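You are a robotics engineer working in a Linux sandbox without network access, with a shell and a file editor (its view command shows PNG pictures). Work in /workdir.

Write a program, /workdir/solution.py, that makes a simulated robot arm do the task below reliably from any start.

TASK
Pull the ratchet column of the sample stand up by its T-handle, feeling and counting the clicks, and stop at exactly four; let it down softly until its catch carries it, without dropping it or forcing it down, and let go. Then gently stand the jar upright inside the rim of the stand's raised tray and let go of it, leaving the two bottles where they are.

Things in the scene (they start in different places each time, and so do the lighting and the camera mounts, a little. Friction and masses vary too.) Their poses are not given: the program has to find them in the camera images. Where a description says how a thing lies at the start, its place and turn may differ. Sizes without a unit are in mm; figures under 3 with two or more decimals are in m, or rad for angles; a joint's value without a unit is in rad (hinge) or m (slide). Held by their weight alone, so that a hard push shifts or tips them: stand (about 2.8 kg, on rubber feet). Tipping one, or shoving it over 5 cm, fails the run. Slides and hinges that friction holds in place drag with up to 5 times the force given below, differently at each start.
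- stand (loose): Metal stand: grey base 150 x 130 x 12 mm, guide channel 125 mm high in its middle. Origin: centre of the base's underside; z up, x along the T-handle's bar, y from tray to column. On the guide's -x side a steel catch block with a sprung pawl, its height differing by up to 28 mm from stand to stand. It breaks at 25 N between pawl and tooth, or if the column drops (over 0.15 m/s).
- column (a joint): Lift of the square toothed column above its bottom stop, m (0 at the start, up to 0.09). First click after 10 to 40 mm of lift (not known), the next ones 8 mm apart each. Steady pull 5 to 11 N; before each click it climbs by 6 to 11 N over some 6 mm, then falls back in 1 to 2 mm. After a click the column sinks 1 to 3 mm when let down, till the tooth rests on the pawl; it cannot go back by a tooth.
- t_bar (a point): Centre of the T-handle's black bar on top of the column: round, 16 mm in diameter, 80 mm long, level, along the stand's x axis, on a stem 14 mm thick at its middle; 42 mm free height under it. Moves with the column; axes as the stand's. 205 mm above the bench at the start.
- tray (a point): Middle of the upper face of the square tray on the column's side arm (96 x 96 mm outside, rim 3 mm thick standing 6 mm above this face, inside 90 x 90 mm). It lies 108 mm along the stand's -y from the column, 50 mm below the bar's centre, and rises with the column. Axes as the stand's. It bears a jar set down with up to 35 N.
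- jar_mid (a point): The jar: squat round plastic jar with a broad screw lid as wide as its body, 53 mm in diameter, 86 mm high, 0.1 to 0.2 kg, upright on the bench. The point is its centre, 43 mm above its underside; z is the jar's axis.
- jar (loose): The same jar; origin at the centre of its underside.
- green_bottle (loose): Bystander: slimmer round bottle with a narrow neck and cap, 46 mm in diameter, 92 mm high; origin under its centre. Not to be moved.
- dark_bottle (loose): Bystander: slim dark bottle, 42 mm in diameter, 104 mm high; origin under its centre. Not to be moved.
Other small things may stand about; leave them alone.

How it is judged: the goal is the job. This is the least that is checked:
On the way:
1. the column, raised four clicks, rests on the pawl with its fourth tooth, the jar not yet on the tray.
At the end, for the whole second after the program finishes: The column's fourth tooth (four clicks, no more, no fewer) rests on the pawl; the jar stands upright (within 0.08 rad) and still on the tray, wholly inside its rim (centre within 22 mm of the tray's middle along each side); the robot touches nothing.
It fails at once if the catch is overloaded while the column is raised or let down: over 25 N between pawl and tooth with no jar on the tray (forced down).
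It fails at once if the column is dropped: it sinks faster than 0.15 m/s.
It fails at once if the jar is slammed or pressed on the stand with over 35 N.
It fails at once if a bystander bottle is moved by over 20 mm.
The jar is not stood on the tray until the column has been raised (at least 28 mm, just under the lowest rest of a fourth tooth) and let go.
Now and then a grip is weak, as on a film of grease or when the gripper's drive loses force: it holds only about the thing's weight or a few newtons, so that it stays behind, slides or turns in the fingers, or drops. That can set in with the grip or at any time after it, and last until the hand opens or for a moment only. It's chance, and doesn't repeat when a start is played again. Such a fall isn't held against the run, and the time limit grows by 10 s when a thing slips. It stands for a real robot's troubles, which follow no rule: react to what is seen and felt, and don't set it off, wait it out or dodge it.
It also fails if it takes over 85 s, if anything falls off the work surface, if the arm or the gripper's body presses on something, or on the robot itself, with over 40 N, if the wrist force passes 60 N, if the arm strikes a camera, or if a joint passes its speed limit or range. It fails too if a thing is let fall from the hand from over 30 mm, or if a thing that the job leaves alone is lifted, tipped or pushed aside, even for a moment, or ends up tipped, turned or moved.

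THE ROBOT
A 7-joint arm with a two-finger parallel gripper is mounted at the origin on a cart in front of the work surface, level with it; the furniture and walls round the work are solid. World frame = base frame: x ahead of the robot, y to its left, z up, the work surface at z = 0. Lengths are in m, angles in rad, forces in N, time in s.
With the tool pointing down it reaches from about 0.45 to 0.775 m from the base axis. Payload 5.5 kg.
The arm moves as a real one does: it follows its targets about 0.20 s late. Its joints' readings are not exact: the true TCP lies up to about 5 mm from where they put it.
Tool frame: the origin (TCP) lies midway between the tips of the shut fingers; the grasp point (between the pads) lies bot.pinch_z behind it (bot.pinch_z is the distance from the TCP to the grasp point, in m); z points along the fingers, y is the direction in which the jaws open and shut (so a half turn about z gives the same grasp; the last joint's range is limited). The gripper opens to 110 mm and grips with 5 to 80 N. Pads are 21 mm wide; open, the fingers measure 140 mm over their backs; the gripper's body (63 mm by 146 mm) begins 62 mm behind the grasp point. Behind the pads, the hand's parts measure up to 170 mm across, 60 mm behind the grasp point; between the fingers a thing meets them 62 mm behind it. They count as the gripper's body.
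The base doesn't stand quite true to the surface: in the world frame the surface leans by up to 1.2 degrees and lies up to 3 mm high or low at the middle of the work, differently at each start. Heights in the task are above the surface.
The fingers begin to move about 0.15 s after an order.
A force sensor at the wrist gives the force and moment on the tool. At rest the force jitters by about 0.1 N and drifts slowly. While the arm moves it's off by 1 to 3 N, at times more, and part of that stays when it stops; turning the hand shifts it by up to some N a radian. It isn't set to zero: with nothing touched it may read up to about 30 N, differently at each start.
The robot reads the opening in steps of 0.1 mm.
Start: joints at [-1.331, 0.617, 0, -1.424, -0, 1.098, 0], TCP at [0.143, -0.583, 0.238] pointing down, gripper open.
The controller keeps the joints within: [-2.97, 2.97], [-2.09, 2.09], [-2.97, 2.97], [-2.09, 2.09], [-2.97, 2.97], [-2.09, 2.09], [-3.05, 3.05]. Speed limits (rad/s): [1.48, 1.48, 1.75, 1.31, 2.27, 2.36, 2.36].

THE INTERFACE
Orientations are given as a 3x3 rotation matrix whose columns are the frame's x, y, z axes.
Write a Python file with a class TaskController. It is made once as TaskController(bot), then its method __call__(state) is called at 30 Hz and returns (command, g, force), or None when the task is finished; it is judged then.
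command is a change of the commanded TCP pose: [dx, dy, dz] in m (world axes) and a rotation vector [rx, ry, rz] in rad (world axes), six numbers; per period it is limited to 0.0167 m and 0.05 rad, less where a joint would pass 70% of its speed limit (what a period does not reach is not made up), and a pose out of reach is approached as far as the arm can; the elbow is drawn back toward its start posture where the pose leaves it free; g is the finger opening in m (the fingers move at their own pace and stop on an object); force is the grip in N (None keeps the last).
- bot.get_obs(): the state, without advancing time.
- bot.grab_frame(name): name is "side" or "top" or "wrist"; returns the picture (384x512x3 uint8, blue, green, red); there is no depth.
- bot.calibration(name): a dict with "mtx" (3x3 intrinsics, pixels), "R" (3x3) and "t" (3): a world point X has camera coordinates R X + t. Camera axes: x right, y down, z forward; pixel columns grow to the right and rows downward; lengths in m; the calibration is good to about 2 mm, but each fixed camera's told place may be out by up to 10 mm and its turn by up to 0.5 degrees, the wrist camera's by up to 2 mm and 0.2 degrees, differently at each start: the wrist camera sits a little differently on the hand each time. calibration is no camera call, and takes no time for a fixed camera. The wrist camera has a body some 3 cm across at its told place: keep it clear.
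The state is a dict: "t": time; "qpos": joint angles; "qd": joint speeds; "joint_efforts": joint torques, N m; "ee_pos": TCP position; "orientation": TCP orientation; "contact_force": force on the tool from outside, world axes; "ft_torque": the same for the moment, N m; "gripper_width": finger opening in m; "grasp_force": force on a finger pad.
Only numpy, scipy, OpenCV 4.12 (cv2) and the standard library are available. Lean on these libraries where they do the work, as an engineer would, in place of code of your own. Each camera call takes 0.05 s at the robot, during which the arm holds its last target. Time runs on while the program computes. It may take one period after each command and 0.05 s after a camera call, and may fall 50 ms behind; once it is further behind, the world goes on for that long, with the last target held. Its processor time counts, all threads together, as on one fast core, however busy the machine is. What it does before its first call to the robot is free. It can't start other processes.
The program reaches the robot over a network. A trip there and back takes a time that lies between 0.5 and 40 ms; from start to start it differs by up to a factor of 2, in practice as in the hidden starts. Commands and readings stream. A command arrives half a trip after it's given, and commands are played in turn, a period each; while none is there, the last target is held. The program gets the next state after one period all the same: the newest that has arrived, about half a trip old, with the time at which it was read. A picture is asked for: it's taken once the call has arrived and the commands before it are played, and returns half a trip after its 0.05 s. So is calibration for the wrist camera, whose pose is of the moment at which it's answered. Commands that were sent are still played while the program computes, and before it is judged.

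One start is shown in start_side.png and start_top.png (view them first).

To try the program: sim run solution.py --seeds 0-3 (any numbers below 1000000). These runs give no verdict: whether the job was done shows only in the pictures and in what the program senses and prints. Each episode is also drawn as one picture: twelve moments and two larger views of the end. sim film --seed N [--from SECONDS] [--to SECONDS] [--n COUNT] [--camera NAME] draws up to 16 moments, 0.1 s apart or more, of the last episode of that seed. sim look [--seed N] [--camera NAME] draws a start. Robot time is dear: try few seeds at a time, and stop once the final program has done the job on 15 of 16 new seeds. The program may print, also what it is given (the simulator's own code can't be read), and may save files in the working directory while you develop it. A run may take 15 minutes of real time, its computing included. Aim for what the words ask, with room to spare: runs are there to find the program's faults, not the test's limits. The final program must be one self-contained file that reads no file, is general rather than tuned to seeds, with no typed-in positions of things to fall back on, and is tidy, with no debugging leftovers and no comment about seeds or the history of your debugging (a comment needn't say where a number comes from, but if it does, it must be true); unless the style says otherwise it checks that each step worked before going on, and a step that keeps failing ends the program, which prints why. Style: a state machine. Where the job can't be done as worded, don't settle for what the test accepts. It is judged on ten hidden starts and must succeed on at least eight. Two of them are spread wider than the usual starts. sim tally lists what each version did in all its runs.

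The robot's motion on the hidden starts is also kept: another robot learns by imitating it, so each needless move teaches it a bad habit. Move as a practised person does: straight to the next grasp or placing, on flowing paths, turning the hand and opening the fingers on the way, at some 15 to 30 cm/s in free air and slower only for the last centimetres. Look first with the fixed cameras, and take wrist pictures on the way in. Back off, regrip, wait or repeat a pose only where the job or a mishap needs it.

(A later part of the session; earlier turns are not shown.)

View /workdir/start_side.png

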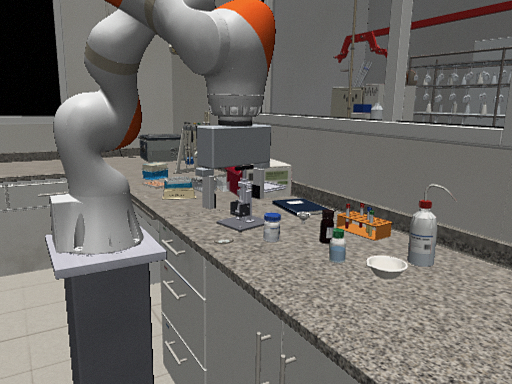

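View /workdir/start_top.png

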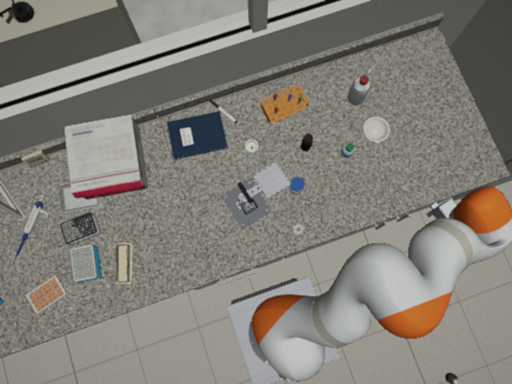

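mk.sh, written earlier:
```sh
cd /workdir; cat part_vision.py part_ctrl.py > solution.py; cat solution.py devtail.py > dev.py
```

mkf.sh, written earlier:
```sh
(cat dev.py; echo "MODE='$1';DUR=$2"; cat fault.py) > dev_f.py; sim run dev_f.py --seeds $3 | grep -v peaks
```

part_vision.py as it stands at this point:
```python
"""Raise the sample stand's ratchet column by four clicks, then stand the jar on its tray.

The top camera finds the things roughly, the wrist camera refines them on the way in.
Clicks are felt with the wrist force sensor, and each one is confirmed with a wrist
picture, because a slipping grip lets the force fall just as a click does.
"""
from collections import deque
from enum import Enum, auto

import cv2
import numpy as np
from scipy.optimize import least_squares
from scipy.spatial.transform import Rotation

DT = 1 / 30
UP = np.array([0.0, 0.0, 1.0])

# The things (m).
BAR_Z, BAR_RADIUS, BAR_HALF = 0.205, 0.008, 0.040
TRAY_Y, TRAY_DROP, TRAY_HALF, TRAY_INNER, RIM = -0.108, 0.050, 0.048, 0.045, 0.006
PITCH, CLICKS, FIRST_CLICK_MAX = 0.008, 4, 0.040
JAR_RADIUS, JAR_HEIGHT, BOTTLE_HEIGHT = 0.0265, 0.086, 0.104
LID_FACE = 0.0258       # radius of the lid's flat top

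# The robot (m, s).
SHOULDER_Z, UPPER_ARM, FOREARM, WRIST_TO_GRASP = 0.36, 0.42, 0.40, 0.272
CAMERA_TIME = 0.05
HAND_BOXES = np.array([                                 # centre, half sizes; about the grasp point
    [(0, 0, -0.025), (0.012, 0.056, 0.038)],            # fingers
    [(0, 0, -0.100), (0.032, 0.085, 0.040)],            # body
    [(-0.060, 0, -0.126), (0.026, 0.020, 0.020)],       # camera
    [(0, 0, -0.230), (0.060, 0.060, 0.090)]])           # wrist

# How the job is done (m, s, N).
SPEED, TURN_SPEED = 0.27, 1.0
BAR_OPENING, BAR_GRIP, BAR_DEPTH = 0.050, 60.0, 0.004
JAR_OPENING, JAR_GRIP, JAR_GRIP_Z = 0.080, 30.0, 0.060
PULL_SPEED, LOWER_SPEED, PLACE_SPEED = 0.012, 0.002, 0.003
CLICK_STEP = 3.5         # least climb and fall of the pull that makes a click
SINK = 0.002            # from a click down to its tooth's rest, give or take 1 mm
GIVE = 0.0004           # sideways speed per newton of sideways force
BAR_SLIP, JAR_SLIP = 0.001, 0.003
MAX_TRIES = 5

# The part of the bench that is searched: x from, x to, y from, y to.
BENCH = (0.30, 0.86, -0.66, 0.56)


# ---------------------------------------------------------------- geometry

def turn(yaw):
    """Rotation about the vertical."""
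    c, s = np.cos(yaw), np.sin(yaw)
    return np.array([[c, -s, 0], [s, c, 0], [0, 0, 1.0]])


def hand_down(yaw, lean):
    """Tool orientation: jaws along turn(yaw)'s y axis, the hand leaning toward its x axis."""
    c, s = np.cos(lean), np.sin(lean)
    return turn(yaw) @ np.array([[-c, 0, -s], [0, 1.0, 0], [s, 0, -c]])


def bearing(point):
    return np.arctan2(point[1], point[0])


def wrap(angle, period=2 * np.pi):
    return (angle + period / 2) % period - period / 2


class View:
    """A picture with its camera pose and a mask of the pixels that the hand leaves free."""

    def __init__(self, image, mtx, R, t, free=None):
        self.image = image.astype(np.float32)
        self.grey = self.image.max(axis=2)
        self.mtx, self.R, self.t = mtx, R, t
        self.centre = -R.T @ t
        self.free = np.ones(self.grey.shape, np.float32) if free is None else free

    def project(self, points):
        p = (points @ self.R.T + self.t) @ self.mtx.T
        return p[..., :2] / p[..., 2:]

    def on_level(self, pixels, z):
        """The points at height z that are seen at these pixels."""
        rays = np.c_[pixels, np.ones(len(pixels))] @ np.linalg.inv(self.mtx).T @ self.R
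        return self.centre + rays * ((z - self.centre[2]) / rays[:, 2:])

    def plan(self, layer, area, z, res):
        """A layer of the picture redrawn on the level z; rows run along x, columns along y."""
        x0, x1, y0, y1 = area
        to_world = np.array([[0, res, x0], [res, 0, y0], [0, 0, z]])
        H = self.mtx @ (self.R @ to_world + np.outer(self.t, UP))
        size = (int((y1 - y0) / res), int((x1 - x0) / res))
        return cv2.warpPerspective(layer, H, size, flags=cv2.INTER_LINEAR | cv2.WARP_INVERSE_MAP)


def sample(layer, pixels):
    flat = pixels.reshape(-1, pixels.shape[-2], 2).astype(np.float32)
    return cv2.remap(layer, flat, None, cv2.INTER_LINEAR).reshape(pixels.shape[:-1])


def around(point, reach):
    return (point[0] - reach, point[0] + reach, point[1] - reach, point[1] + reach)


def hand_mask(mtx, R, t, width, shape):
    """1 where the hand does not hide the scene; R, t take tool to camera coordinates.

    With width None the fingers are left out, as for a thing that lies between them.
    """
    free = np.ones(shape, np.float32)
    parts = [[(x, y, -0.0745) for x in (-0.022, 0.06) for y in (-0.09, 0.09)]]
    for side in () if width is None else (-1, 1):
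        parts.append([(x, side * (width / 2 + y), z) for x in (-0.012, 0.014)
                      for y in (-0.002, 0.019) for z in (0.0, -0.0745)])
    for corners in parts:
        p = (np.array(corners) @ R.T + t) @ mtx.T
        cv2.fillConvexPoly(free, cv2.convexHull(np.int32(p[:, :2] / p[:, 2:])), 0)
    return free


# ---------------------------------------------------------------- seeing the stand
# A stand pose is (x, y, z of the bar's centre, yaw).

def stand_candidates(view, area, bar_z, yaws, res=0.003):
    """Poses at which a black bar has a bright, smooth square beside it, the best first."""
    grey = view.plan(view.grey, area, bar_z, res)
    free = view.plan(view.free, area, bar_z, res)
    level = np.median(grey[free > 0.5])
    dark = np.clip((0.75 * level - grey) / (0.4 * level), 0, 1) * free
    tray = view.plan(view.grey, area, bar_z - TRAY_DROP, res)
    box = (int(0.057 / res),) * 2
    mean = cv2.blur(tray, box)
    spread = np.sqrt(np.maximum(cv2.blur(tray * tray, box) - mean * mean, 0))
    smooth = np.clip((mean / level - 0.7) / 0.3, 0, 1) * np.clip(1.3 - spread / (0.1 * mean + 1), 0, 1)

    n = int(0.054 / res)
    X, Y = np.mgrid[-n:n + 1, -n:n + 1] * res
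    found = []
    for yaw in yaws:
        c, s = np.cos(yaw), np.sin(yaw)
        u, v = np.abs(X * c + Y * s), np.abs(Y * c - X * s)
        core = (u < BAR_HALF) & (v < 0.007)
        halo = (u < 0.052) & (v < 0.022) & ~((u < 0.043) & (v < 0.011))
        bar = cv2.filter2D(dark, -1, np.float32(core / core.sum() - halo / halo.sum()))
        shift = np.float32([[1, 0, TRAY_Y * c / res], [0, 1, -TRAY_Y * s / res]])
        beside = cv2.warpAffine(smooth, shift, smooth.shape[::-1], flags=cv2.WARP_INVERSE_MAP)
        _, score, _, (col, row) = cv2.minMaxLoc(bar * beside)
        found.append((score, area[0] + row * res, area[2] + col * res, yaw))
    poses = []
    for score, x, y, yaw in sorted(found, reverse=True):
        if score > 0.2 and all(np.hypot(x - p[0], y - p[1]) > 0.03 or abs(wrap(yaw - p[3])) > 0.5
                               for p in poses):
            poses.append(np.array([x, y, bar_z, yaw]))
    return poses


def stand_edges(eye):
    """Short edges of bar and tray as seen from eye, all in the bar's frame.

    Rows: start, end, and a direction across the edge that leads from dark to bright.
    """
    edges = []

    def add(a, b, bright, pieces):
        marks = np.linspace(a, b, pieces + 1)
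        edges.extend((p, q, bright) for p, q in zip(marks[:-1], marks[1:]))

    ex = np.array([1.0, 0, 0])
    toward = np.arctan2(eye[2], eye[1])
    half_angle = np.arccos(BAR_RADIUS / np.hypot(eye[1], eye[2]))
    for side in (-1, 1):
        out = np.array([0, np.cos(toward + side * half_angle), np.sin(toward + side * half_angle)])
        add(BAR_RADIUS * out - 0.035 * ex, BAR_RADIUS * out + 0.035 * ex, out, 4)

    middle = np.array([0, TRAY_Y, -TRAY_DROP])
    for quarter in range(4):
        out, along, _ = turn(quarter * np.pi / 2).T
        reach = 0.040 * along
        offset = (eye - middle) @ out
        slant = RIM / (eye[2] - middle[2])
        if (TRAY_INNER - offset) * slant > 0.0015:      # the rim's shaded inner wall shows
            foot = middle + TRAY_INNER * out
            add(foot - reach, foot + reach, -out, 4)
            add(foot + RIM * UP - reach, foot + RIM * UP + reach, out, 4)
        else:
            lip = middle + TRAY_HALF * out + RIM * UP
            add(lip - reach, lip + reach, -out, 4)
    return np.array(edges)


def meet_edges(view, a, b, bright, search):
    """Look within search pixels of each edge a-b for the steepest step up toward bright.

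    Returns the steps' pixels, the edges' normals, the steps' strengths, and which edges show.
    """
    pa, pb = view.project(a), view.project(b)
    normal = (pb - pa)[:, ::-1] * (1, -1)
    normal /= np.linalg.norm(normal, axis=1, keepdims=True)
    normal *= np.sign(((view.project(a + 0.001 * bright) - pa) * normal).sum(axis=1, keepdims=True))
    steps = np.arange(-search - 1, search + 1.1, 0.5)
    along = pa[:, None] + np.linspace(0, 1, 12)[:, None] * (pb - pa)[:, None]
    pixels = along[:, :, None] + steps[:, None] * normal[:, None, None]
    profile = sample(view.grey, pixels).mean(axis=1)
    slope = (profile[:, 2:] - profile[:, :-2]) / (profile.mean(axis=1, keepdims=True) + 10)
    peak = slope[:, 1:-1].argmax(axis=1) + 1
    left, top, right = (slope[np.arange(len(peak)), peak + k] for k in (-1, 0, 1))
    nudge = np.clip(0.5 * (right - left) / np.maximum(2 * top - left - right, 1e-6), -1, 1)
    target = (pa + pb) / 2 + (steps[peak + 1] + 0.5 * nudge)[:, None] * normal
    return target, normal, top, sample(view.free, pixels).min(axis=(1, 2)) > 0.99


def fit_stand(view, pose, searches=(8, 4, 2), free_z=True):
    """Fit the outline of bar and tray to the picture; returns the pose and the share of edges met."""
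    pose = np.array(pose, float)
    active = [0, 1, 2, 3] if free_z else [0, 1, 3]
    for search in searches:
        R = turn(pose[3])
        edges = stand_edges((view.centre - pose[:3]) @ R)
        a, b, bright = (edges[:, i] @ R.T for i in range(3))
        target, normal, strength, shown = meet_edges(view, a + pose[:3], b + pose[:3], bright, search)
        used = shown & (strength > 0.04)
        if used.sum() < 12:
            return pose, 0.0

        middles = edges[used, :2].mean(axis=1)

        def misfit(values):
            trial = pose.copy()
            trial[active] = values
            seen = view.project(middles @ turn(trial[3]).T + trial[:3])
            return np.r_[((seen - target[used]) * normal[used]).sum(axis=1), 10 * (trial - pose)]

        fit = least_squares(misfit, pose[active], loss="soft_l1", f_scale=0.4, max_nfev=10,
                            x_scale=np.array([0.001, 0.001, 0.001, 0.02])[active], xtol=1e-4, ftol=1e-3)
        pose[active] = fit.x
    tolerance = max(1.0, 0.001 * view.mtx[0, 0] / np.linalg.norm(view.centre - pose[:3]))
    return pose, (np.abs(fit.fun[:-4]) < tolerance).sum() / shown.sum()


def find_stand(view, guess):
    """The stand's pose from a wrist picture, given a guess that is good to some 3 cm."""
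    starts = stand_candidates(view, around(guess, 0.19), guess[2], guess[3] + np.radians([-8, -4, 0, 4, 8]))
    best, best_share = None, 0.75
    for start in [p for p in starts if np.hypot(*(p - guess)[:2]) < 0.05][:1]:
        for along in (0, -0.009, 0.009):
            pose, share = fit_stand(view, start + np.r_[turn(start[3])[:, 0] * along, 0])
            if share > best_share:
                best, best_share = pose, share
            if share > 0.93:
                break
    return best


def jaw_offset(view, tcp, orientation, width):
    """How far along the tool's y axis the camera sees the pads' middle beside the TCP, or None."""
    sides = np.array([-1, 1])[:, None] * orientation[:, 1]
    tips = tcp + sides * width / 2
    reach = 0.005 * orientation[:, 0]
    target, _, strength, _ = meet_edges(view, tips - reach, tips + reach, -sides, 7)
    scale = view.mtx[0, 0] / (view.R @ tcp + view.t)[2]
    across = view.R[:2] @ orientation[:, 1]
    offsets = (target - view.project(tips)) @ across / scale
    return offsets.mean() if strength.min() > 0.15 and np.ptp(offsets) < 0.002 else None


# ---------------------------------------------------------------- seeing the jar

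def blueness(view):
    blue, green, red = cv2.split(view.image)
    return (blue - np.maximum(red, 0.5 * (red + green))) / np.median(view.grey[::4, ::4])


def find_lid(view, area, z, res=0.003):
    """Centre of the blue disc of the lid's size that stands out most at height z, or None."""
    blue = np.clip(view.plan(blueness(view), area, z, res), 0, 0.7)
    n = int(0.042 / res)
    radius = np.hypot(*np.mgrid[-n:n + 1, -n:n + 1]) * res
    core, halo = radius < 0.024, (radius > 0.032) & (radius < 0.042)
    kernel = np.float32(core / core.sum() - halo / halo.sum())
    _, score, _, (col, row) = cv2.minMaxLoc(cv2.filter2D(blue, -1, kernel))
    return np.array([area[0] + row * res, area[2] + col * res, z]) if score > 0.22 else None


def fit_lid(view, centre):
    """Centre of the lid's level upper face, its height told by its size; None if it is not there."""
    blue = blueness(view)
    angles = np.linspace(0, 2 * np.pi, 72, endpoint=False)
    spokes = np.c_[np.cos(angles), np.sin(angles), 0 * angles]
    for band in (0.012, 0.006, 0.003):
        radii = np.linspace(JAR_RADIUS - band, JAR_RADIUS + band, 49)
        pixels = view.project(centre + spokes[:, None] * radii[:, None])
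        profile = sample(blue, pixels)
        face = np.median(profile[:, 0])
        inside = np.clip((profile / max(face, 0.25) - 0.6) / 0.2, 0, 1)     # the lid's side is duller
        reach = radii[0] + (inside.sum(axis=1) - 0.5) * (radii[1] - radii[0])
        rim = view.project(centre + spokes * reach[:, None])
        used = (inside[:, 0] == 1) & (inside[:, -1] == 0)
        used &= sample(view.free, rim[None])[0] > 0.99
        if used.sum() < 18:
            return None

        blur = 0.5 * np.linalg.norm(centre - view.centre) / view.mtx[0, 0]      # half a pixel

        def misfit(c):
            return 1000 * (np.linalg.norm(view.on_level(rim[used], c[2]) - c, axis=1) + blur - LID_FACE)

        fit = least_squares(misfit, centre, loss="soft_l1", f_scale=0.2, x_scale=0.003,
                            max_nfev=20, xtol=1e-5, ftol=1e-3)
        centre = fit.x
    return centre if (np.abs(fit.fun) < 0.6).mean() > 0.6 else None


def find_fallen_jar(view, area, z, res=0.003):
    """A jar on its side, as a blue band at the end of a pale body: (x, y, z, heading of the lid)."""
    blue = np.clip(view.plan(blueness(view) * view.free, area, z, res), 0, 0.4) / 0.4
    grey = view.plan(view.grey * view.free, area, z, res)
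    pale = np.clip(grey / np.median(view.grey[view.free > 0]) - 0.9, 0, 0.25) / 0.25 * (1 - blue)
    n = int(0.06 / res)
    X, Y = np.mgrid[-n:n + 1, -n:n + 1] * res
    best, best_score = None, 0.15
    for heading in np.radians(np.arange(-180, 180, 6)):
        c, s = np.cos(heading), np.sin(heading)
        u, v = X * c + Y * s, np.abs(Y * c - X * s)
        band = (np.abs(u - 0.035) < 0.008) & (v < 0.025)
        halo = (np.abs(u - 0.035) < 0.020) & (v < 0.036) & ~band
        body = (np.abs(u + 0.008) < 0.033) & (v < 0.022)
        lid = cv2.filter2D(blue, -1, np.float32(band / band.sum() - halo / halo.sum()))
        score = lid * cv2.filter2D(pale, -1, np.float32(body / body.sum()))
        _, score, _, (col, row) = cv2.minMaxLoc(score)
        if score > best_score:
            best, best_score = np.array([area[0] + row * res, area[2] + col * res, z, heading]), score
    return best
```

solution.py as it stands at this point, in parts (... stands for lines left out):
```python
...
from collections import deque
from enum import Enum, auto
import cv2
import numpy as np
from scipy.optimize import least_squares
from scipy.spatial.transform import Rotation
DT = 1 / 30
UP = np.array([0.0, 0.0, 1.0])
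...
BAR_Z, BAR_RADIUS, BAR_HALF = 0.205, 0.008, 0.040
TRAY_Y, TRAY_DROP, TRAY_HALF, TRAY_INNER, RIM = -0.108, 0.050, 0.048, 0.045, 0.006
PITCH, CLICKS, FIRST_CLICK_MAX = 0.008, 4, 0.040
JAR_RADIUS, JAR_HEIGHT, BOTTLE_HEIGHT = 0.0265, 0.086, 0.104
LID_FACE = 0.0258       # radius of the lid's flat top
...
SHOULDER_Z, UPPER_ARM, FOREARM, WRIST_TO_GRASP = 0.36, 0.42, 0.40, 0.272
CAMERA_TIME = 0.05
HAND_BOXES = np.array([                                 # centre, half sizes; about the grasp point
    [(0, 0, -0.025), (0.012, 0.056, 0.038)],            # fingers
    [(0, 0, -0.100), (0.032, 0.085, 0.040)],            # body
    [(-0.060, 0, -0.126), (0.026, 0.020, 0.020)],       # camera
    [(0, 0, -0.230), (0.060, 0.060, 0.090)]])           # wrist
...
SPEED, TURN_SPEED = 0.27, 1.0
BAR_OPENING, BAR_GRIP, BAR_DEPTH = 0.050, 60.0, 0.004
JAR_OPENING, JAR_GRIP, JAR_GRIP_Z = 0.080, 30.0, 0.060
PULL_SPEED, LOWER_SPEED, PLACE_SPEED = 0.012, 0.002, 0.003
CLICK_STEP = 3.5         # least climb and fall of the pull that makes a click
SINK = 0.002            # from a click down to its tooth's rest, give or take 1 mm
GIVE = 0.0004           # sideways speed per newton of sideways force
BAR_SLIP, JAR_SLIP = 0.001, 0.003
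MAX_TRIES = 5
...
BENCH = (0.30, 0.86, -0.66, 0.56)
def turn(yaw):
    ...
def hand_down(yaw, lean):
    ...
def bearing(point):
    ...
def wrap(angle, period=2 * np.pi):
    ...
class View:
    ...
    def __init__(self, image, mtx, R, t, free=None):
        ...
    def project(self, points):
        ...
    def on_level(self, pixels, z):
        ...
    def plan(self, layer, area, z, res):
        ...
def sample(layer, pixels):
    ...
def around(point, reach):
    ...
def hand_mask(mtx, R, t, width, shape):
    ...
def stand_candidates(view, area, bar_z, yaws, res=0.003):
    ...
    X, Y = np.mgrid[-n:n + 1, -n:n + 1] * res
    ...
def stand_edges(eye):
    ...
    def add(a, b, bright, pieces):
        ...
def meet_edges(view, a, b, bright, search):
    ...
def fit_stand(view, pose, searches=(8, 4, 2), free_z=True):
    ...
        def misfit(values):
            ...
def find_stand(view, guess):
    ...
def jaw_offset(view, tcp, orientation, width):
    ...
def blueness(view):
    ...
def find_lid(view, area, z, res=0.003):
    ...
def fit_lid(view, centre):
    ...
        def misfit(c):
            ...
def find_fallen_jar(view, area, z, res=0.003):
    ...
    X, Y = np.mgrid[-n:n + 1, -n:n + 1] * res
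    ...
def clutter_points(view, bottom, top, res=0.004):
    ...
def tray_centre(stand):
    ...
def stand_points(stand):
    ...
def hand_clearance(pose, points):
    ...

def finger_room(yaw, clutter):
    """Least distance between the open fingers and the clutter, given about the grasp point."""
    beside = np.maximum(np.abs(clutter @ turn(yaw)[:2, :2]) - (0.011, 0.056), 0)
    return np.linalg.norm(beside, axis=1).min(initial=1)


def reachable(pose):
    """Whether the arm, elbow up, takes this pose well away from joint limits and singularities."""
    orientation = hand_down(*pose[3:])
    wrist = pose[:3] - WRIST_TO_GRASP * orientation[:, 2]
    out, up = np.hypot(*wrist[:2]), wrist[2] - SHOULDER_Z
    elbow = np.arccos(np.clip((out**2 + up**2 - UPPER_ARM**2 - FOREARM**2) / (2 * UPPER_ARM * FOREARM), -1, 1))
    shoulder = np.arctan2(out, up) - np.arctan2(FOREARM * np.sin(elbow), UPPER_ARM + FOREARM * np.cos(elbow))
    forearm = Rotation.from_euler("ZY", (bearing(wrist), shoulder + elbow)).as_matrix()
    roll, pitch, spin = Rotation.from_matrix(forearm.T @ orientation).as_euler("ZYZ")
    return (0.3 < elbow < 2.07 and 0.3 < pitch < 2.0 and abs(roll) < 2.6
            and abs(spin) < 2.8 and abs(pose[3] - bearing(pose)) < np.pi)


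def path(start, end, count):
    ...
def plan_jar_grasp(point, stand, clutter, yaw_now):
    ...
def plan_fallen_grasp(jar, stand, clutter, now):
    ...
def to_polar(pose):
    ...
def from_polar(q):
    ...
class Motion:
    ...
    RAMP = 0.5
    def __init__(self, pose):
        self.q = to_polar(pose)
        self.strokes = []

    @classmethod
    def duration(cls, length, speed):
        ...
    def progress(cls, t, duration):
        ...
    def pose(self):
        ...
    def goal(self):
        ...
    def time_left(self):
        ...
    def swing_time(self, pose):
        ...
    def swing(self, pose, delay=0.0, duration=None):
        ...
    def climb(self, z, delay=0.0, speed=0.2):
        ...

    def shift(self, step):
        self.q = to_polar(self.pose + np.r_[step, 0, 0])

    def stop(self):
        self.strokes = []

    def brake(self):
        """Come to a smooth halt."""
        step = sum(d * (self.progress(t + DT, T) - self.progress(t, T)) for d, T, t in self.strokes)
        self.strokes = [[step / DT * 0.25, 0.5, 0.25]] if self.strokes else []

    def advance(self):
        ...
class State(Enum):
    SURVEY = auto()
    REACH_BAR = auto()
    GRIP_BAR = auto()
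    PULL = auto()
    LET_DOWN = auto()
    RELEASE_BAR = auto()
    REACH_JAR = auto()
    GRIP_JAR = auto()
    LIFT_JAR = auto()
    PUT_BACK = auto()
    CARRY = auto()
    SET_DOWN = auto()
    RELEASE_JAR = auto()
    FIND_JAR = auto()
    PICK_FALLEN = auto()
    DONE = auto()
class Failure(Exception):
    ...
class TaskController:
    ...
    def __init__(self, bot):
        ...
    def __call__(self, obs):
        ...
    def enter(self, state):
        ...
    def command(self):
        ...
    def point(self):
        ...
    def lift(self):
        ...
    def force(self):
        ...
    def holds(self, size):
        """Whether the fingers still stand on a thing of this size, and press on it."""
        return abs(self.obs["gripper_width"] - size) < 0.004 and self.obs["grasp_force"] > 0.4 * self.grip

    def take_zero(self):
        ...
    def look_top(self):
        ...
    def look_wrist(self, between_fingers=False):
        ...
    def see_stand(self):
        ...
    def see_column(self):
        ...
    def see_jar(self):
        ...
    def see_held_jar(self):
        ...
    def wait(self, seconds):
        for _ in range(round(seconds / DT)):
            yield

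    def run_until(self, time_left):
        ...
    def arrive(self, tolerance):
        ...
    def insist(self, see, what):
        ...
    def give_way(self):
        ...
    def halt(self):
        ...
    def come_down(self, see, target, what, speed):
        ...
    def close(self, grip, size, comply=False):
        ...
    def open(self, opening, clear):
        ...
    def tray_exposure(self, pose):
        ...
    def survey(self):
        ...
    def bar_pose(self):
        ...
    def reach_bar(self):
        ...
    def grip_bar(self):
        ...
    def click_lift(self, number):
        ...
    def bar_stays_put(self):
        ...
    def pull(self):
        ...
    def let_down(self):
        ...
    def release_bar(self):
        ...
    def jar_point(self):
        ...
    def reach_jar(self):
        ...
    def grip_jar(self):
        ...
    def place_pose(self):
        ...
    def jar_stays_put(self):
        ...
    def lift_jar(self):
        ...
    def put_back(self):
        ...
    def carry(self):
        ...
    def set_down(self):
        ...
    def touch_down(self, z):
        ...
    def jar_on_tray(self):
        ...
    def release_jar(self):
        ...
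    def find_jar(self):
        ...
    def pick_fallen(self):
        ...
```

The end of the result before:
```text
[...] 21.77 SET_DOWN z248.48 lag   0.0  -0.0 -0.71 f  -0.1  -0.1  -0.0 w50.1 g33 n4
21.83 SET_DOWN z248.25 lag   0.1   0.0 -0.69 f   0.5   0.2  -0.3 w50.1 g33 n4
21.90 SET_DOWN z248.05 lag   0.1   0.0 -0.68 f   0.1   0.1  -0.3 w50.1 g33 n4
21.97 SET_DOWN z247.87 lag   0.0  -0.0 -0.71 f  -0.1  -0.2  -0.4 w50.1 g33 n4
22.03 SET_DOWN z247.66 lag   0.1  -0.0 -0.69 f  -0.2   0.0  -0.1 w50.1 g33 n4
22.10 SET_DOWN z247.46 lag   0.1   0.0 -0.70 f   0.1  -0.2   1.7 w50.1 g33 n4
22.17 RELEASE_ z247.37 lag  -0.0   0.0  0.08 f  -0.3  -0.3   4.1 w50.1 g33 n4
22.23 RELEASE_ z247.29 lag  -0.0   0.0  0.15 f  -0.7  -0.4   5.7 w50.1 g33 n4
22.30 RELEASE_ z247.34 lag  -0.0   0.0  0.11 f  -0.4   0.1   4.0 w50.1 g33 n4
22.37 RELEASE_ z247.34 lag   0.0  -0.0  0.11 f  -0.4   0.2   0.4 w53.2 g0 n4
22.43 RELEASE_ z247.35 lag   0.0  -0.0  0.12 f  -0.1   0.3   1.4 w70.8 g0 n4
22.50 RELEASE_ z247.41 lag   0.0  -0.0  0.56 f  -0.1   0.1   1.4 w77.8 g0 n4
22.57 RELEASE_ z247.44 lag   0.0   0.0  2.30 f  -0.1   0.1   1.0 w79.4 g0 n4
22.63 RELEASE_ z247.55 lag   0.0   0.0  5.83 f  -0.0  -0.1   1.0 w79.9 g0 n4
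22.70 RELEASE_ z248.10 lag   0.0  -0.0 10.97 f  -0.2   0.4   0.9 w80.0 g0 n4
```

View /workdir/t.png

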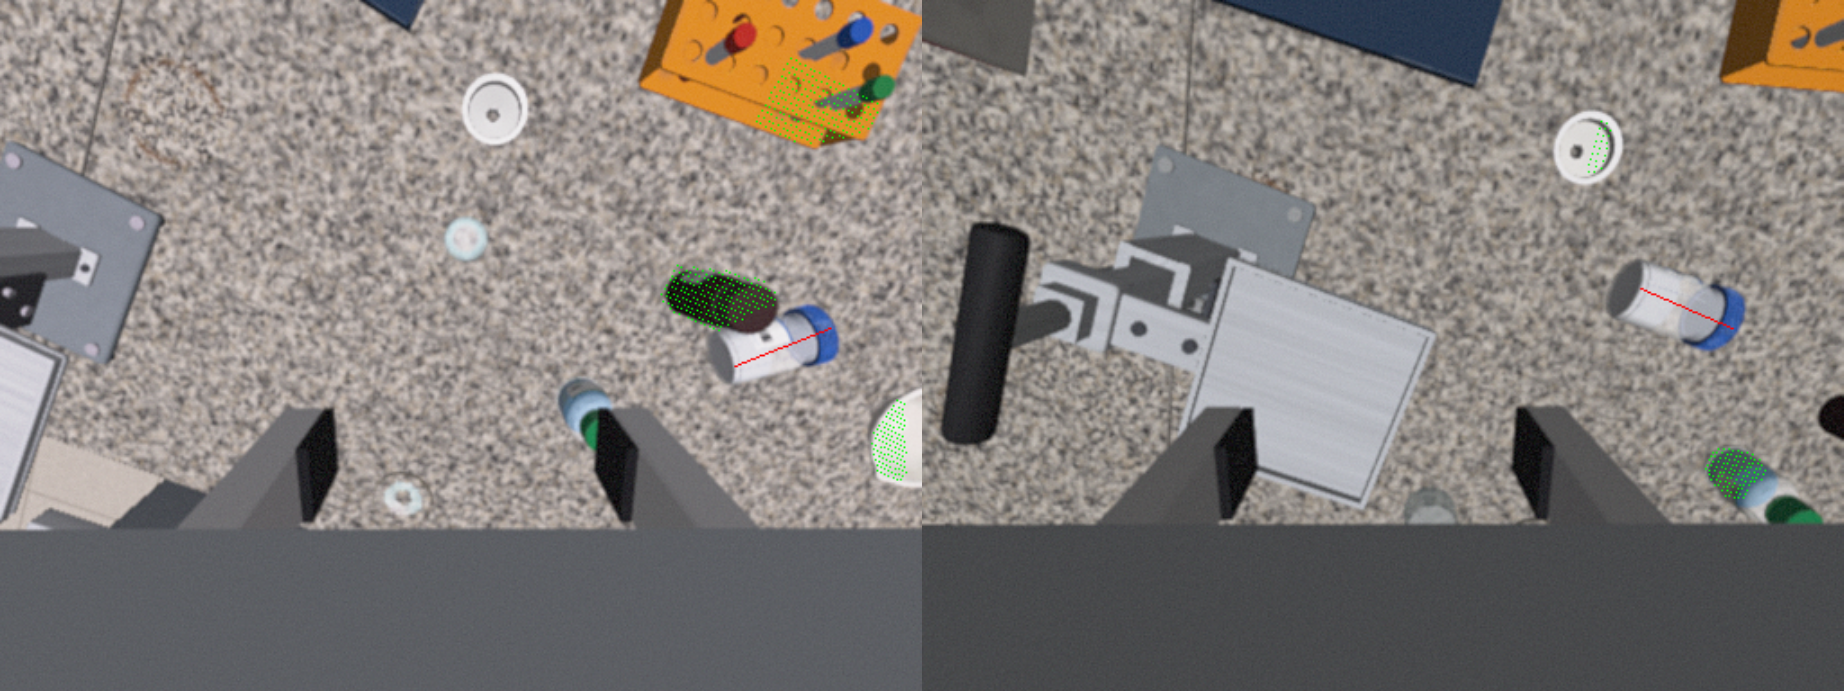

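```bash
cd /workdir; python3 - <<'E'
def rep(a,b):
    global s
    assert s.count(a)==1,(a,s.count(a)); s=s.replace(a,b)
def span(a,b,new):
    global s
    i=s.index(a);j=s.index(b,i) if b else len(s);s=s[:i]+new+s[j:]
s=open('part_vision.py').read()
rep("CAMERA_TIME = 0.05\n","JOINT_SPEEDS = np.array([1.48, 1.48, 1.31, 2.27, 2.36, 2.36])      # joints 1, 2 and 4 to 7\nCAMERA_TIME = 0.05\n")
open('part_vision.py','w').write(s)
s=open('part_ctrl.py').read()
rep('''def reachable(pose):
    """Whether the arm, elbow up, takes this pose well away from joint limits and singularities."""
''','''def arm_angles(pose):
    """Base, shoulder, elbow and the three wrist angles for a hand pose, with the elbow up."""
''')
span("    roll, pitch, spin = Rotation","def path",'''    return np.r_[bearing(wrist), shoulder, elbow, Rotation.from_matrix(forearm.T @ orientation).as_euler("ZYZ")]


def reachable(pose):
    """Whether the arm takes this pose away from joint limits and singularities."""
    _, _, elbow, roll, pitch, spin = arm_angles(pose)
    return (0.3 < elbow < 2.09 and 0.3 < pitch < 2.0 and abs(roll) < 2.6
            and abs(spin) < 2.8 and abs(pose[3] - bearing(pose)) < np.pi)


''')
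rep("        self.strokes = []\n\n    @classmethod\n    def duration","        self.strokes = []               # [change, duration, time since its start]\n        self.clock = 0.0\n\n    @classmethod\n    def duration")
span("    def brake(self):","# ------",'''    def change(self, dt):
        return sum(d * (self.progress(t + dt, T) - self.progress(t, T)) for d, T, t in self.strokes)

    def brake(self):
        """Come to a smooth halt."""
        self.strokes = [[self.change(DT) / DT * 0.25, 0.5, 0.25]] if self.strokes else []

    def advance(self):
        """Go on by one period, or by less where a joint would run too fast."""
        turned = wrap(arm_angles(from_polar(self.q + self.change(DT))) - arm_angles(self.pose))
        dt = DT / max(np.abs(turned / (0.55 * JOINT_SPEEDS * DT)).max(), 1)
        self.q = self.q + self.change(dt)
        self.strokes = [[d, T, t + dt] for d, T, t in self.strokes if t + dt < T]
        self.clock += dt


''')
rep('''        for _ in range(round(seconds / DT)):
            yield
''','''        end = self.motion.clock + seconds - DT / 2
        while self.motion.clock < end:
            yield
''')
rep('''- size) < 0.004 and''','''- size) < 0.005 and''')
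open('part_ctrl.py','w').write(s)
E
sh mk.sh; python3 - <<'E'
import pickle,glob,numpy as np
for f in sorted(glob.glob('/workdir/data/run_*')):
    log,_=pickle.load(open(f,'rb'));w=[(l[0]['gripper_width']*1e3,l[0]['grasp_force']) for l in log if l[1] in('CARRY','SET_DOWN')]
    print(f[-13:],np.min(w,0).round(1),np.max(w,0).round(1))
E
sh mkf.sh B .2 5; sh mkf.sh F .2 9; sh mkf.sh C 0 11; sh mkf.sh E .7 6-7
```

```text
220027507.pkl [51.8 29.9] [51.9 30. ]
220031431.pkl [48.9 15.2] [52.  30.2]
220209176.pkl [51.7 30. ] [51.7 30. ]
220211095.pkl [51.4 30. ] [51.4 30. ]
220212666.pkl [51.7 29.9] [51.7 29.9]
220213270.pkl [51.4 30. ] [51.4 30. ]
220318646.pkl [51.6 30. ] [51.6 30. ]
220320359.pkl [51.1 30.2] [51.1 30.3]
220324935.pkl [51.8 30. ] [51.8 30. ]
220328554.pkl [50.2 30. ] [50.2 30.2]
220350213.pkl [51.2 30. ] [51.3 30. ]
220352226.pkl [51.4 30. ] [51.4 30. ]
220355019.pkl [49.2 30. ] [49.2 30. ]
220359929.pkl [49.3 27.6] [49.3 27.8]
220412830.pkl [51.3 30. ] [51.3 30. ]
220440983.pkl [50.2 33.2] [50.2 33.4]
220471338.pkl [51.2 30. ] [51.2 30. ]
220500848.pkl [51.1 30. ] [51.1 30.1]
220523688.pkl [35.2  0. ] [57.9 30. ]
220527352.pkl [32.1  0. ] [57.9 30. ]
seed 5: ran (25.7 s, 0.2 s of it while the program computed)
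  printed:
    fault at 8.2417
    The column rests after 2 clicks; gripping the bar again.
    rest 18.1 first 0.012761490569743017 n 2
    rest 34.6 first 0.012761490569743017 n 4
    jar off [-0.7 -0.5 86.6] pose [ 0.59 -0.09  0.31  1.06  0.  ]
    220746836 REACH_BAR@0.0 GRIP_BAR@4.5 PULL@5.5 LET_DOWN@8.5 RELEASE_BAR@9.6 GRIP_BAR@9.8 PULL@10.8 LET_DOWN@13.0 RELEASE_BAR@14.6 REACH_JAR@14.8 GRIP_JAR@17.8 LIFT_JAR@18.9 CARRY@19.4 SET_DOWN@21.0 RELEASE_JAR@23.1 DONE@24.3
    {'down': np.float64(4.3), 'set': np.float64(5.9)}
seed 5 drawn, picture: /workdir/pics/film_32_5.png
1 run
seed 9: ran (28.28 s, 0.19 s of it while the program computed)
  printed:
    fault at 6.8667
    The column rests after 0 clicks; gripping the bar again.
    rest -0.8 first None n 0
    rest 53.4 first 0.031192468186513833 n 4
    jar off [-0.1 -0.3 85.5] pose [ 0.49 -0.06  0.33  0.58  0.  ]
    220780930 REACH_BAR@0.0 GRIP_BAR@4.4 PULL@5.4 LET_DOWN@7.1 RELEASE_BAR@8.2 GRIP_BAR@8.4 PULL@9.5 LET_DOWN@15.2 RELEASE_BAR@16.7 REACH_JAR@17.0 GRIP_JAR@19.9 LIFT_JAR@20.9 CARRY@21.4 SET_DOWN@23.3 RELEASE_JAR@25.6 DONE@26.8
    {'down': np.float64(7.2), 'set': np.float64(6.8)}
seed 9 drawn, picture: /workdir/pics/film_33_9.png
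1 run
seed 11: ran (32.42 s, 0.18 s of it while the program computed)
  printed:
    fault at 6.8417
    The column rests after 0 clicks; gripping the bar again.
    rest -0.2 first None n 0
    rest 38.0 first 0.014719094548229367 n 4
    jar off [ 0.1 -0.1 86. ] pose [ 0.55 -0.07  0.32  0.23  0.  ]
    220820009 REACH_BAR@0.0 GRIP_BAR@4.6 PULL@5.6 LET_DOWN@7.4 RELEASE_BAR@13.3 GRIP_BAR@13.5 PULL@14.4 LET_DOWN@18.7 RELEASE_BAR@20.3 REACH_JAR@20.6 GRIP_JAR@23.7 LIFT_JAR@24.8 CARRY@25.3 SET_DOWN@26.9 RELEASE_JAR@29.8 DONE@31.0
    {'down': np.float64(5.8), 'set': np.float64(6.1)}
seed 11 drawn, picture: /workdir/pics/film_34_11.png
1 run
seed 6: ran (27.22 s, 0.63 s of it while the program computed)
  printed:
    rest 60.6 first 0.03870879635636662 n 4
    fault at 20.175
    The jar has fallen over; picking it up.
    Stopped in PICK_FALLEN: the fallen jar cannot be reached without touching its neighbours
    220848084 REACH_BAR@0.0 GRIP_BAR@4.7 PULL@5.7 LET_DOWN@12.1 RELEASE_BAR@13.7 REACH_JAR@13.9 GRIP_JAR@17.9 LIFT_JAR@18.9 CARRY@19.4 FIND_JAR@20.8 PICK_FALLEN@23.2
    {'down': np.float64(4.8)}
seed 7: ran (41.02 s, 0.72 s of it while the program computed)
  printed:
    rest 41.9 first 0.019613420188453523 n 4
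    fault at 17.5333
    The jar has fallen over; picking it up.
    jar off [ 0.  0. 86.] pose [ 0.52  0.04  0.33 -0.98  1.02]
    220860243 REACH_BAR@0.0 GRIP_BAR@4.8 PULL@5.8 LET_DOWN@10.6 RELEASE_BAR@12.2 REACH_JAR@12.4 GRIP_JAR@15.3 LIFT_JAR@16.3 CARRY@16.8 FIND_JAR@18.1 PICK_FALLEN@20.0 CARRY@28.9 SET_DOWN@33.0 RELEASE_JAR@35.2 FIND_JAR@36.5 DONE@39.6
    {'down': np.float64(4.4), 'set': np.float64(6.1)}
seed 6 drawn, picture: /workdir/pics/film_36_6.png
seed 7 drawn, picture: /workdir/pics/film_36_7.png
2 run
```

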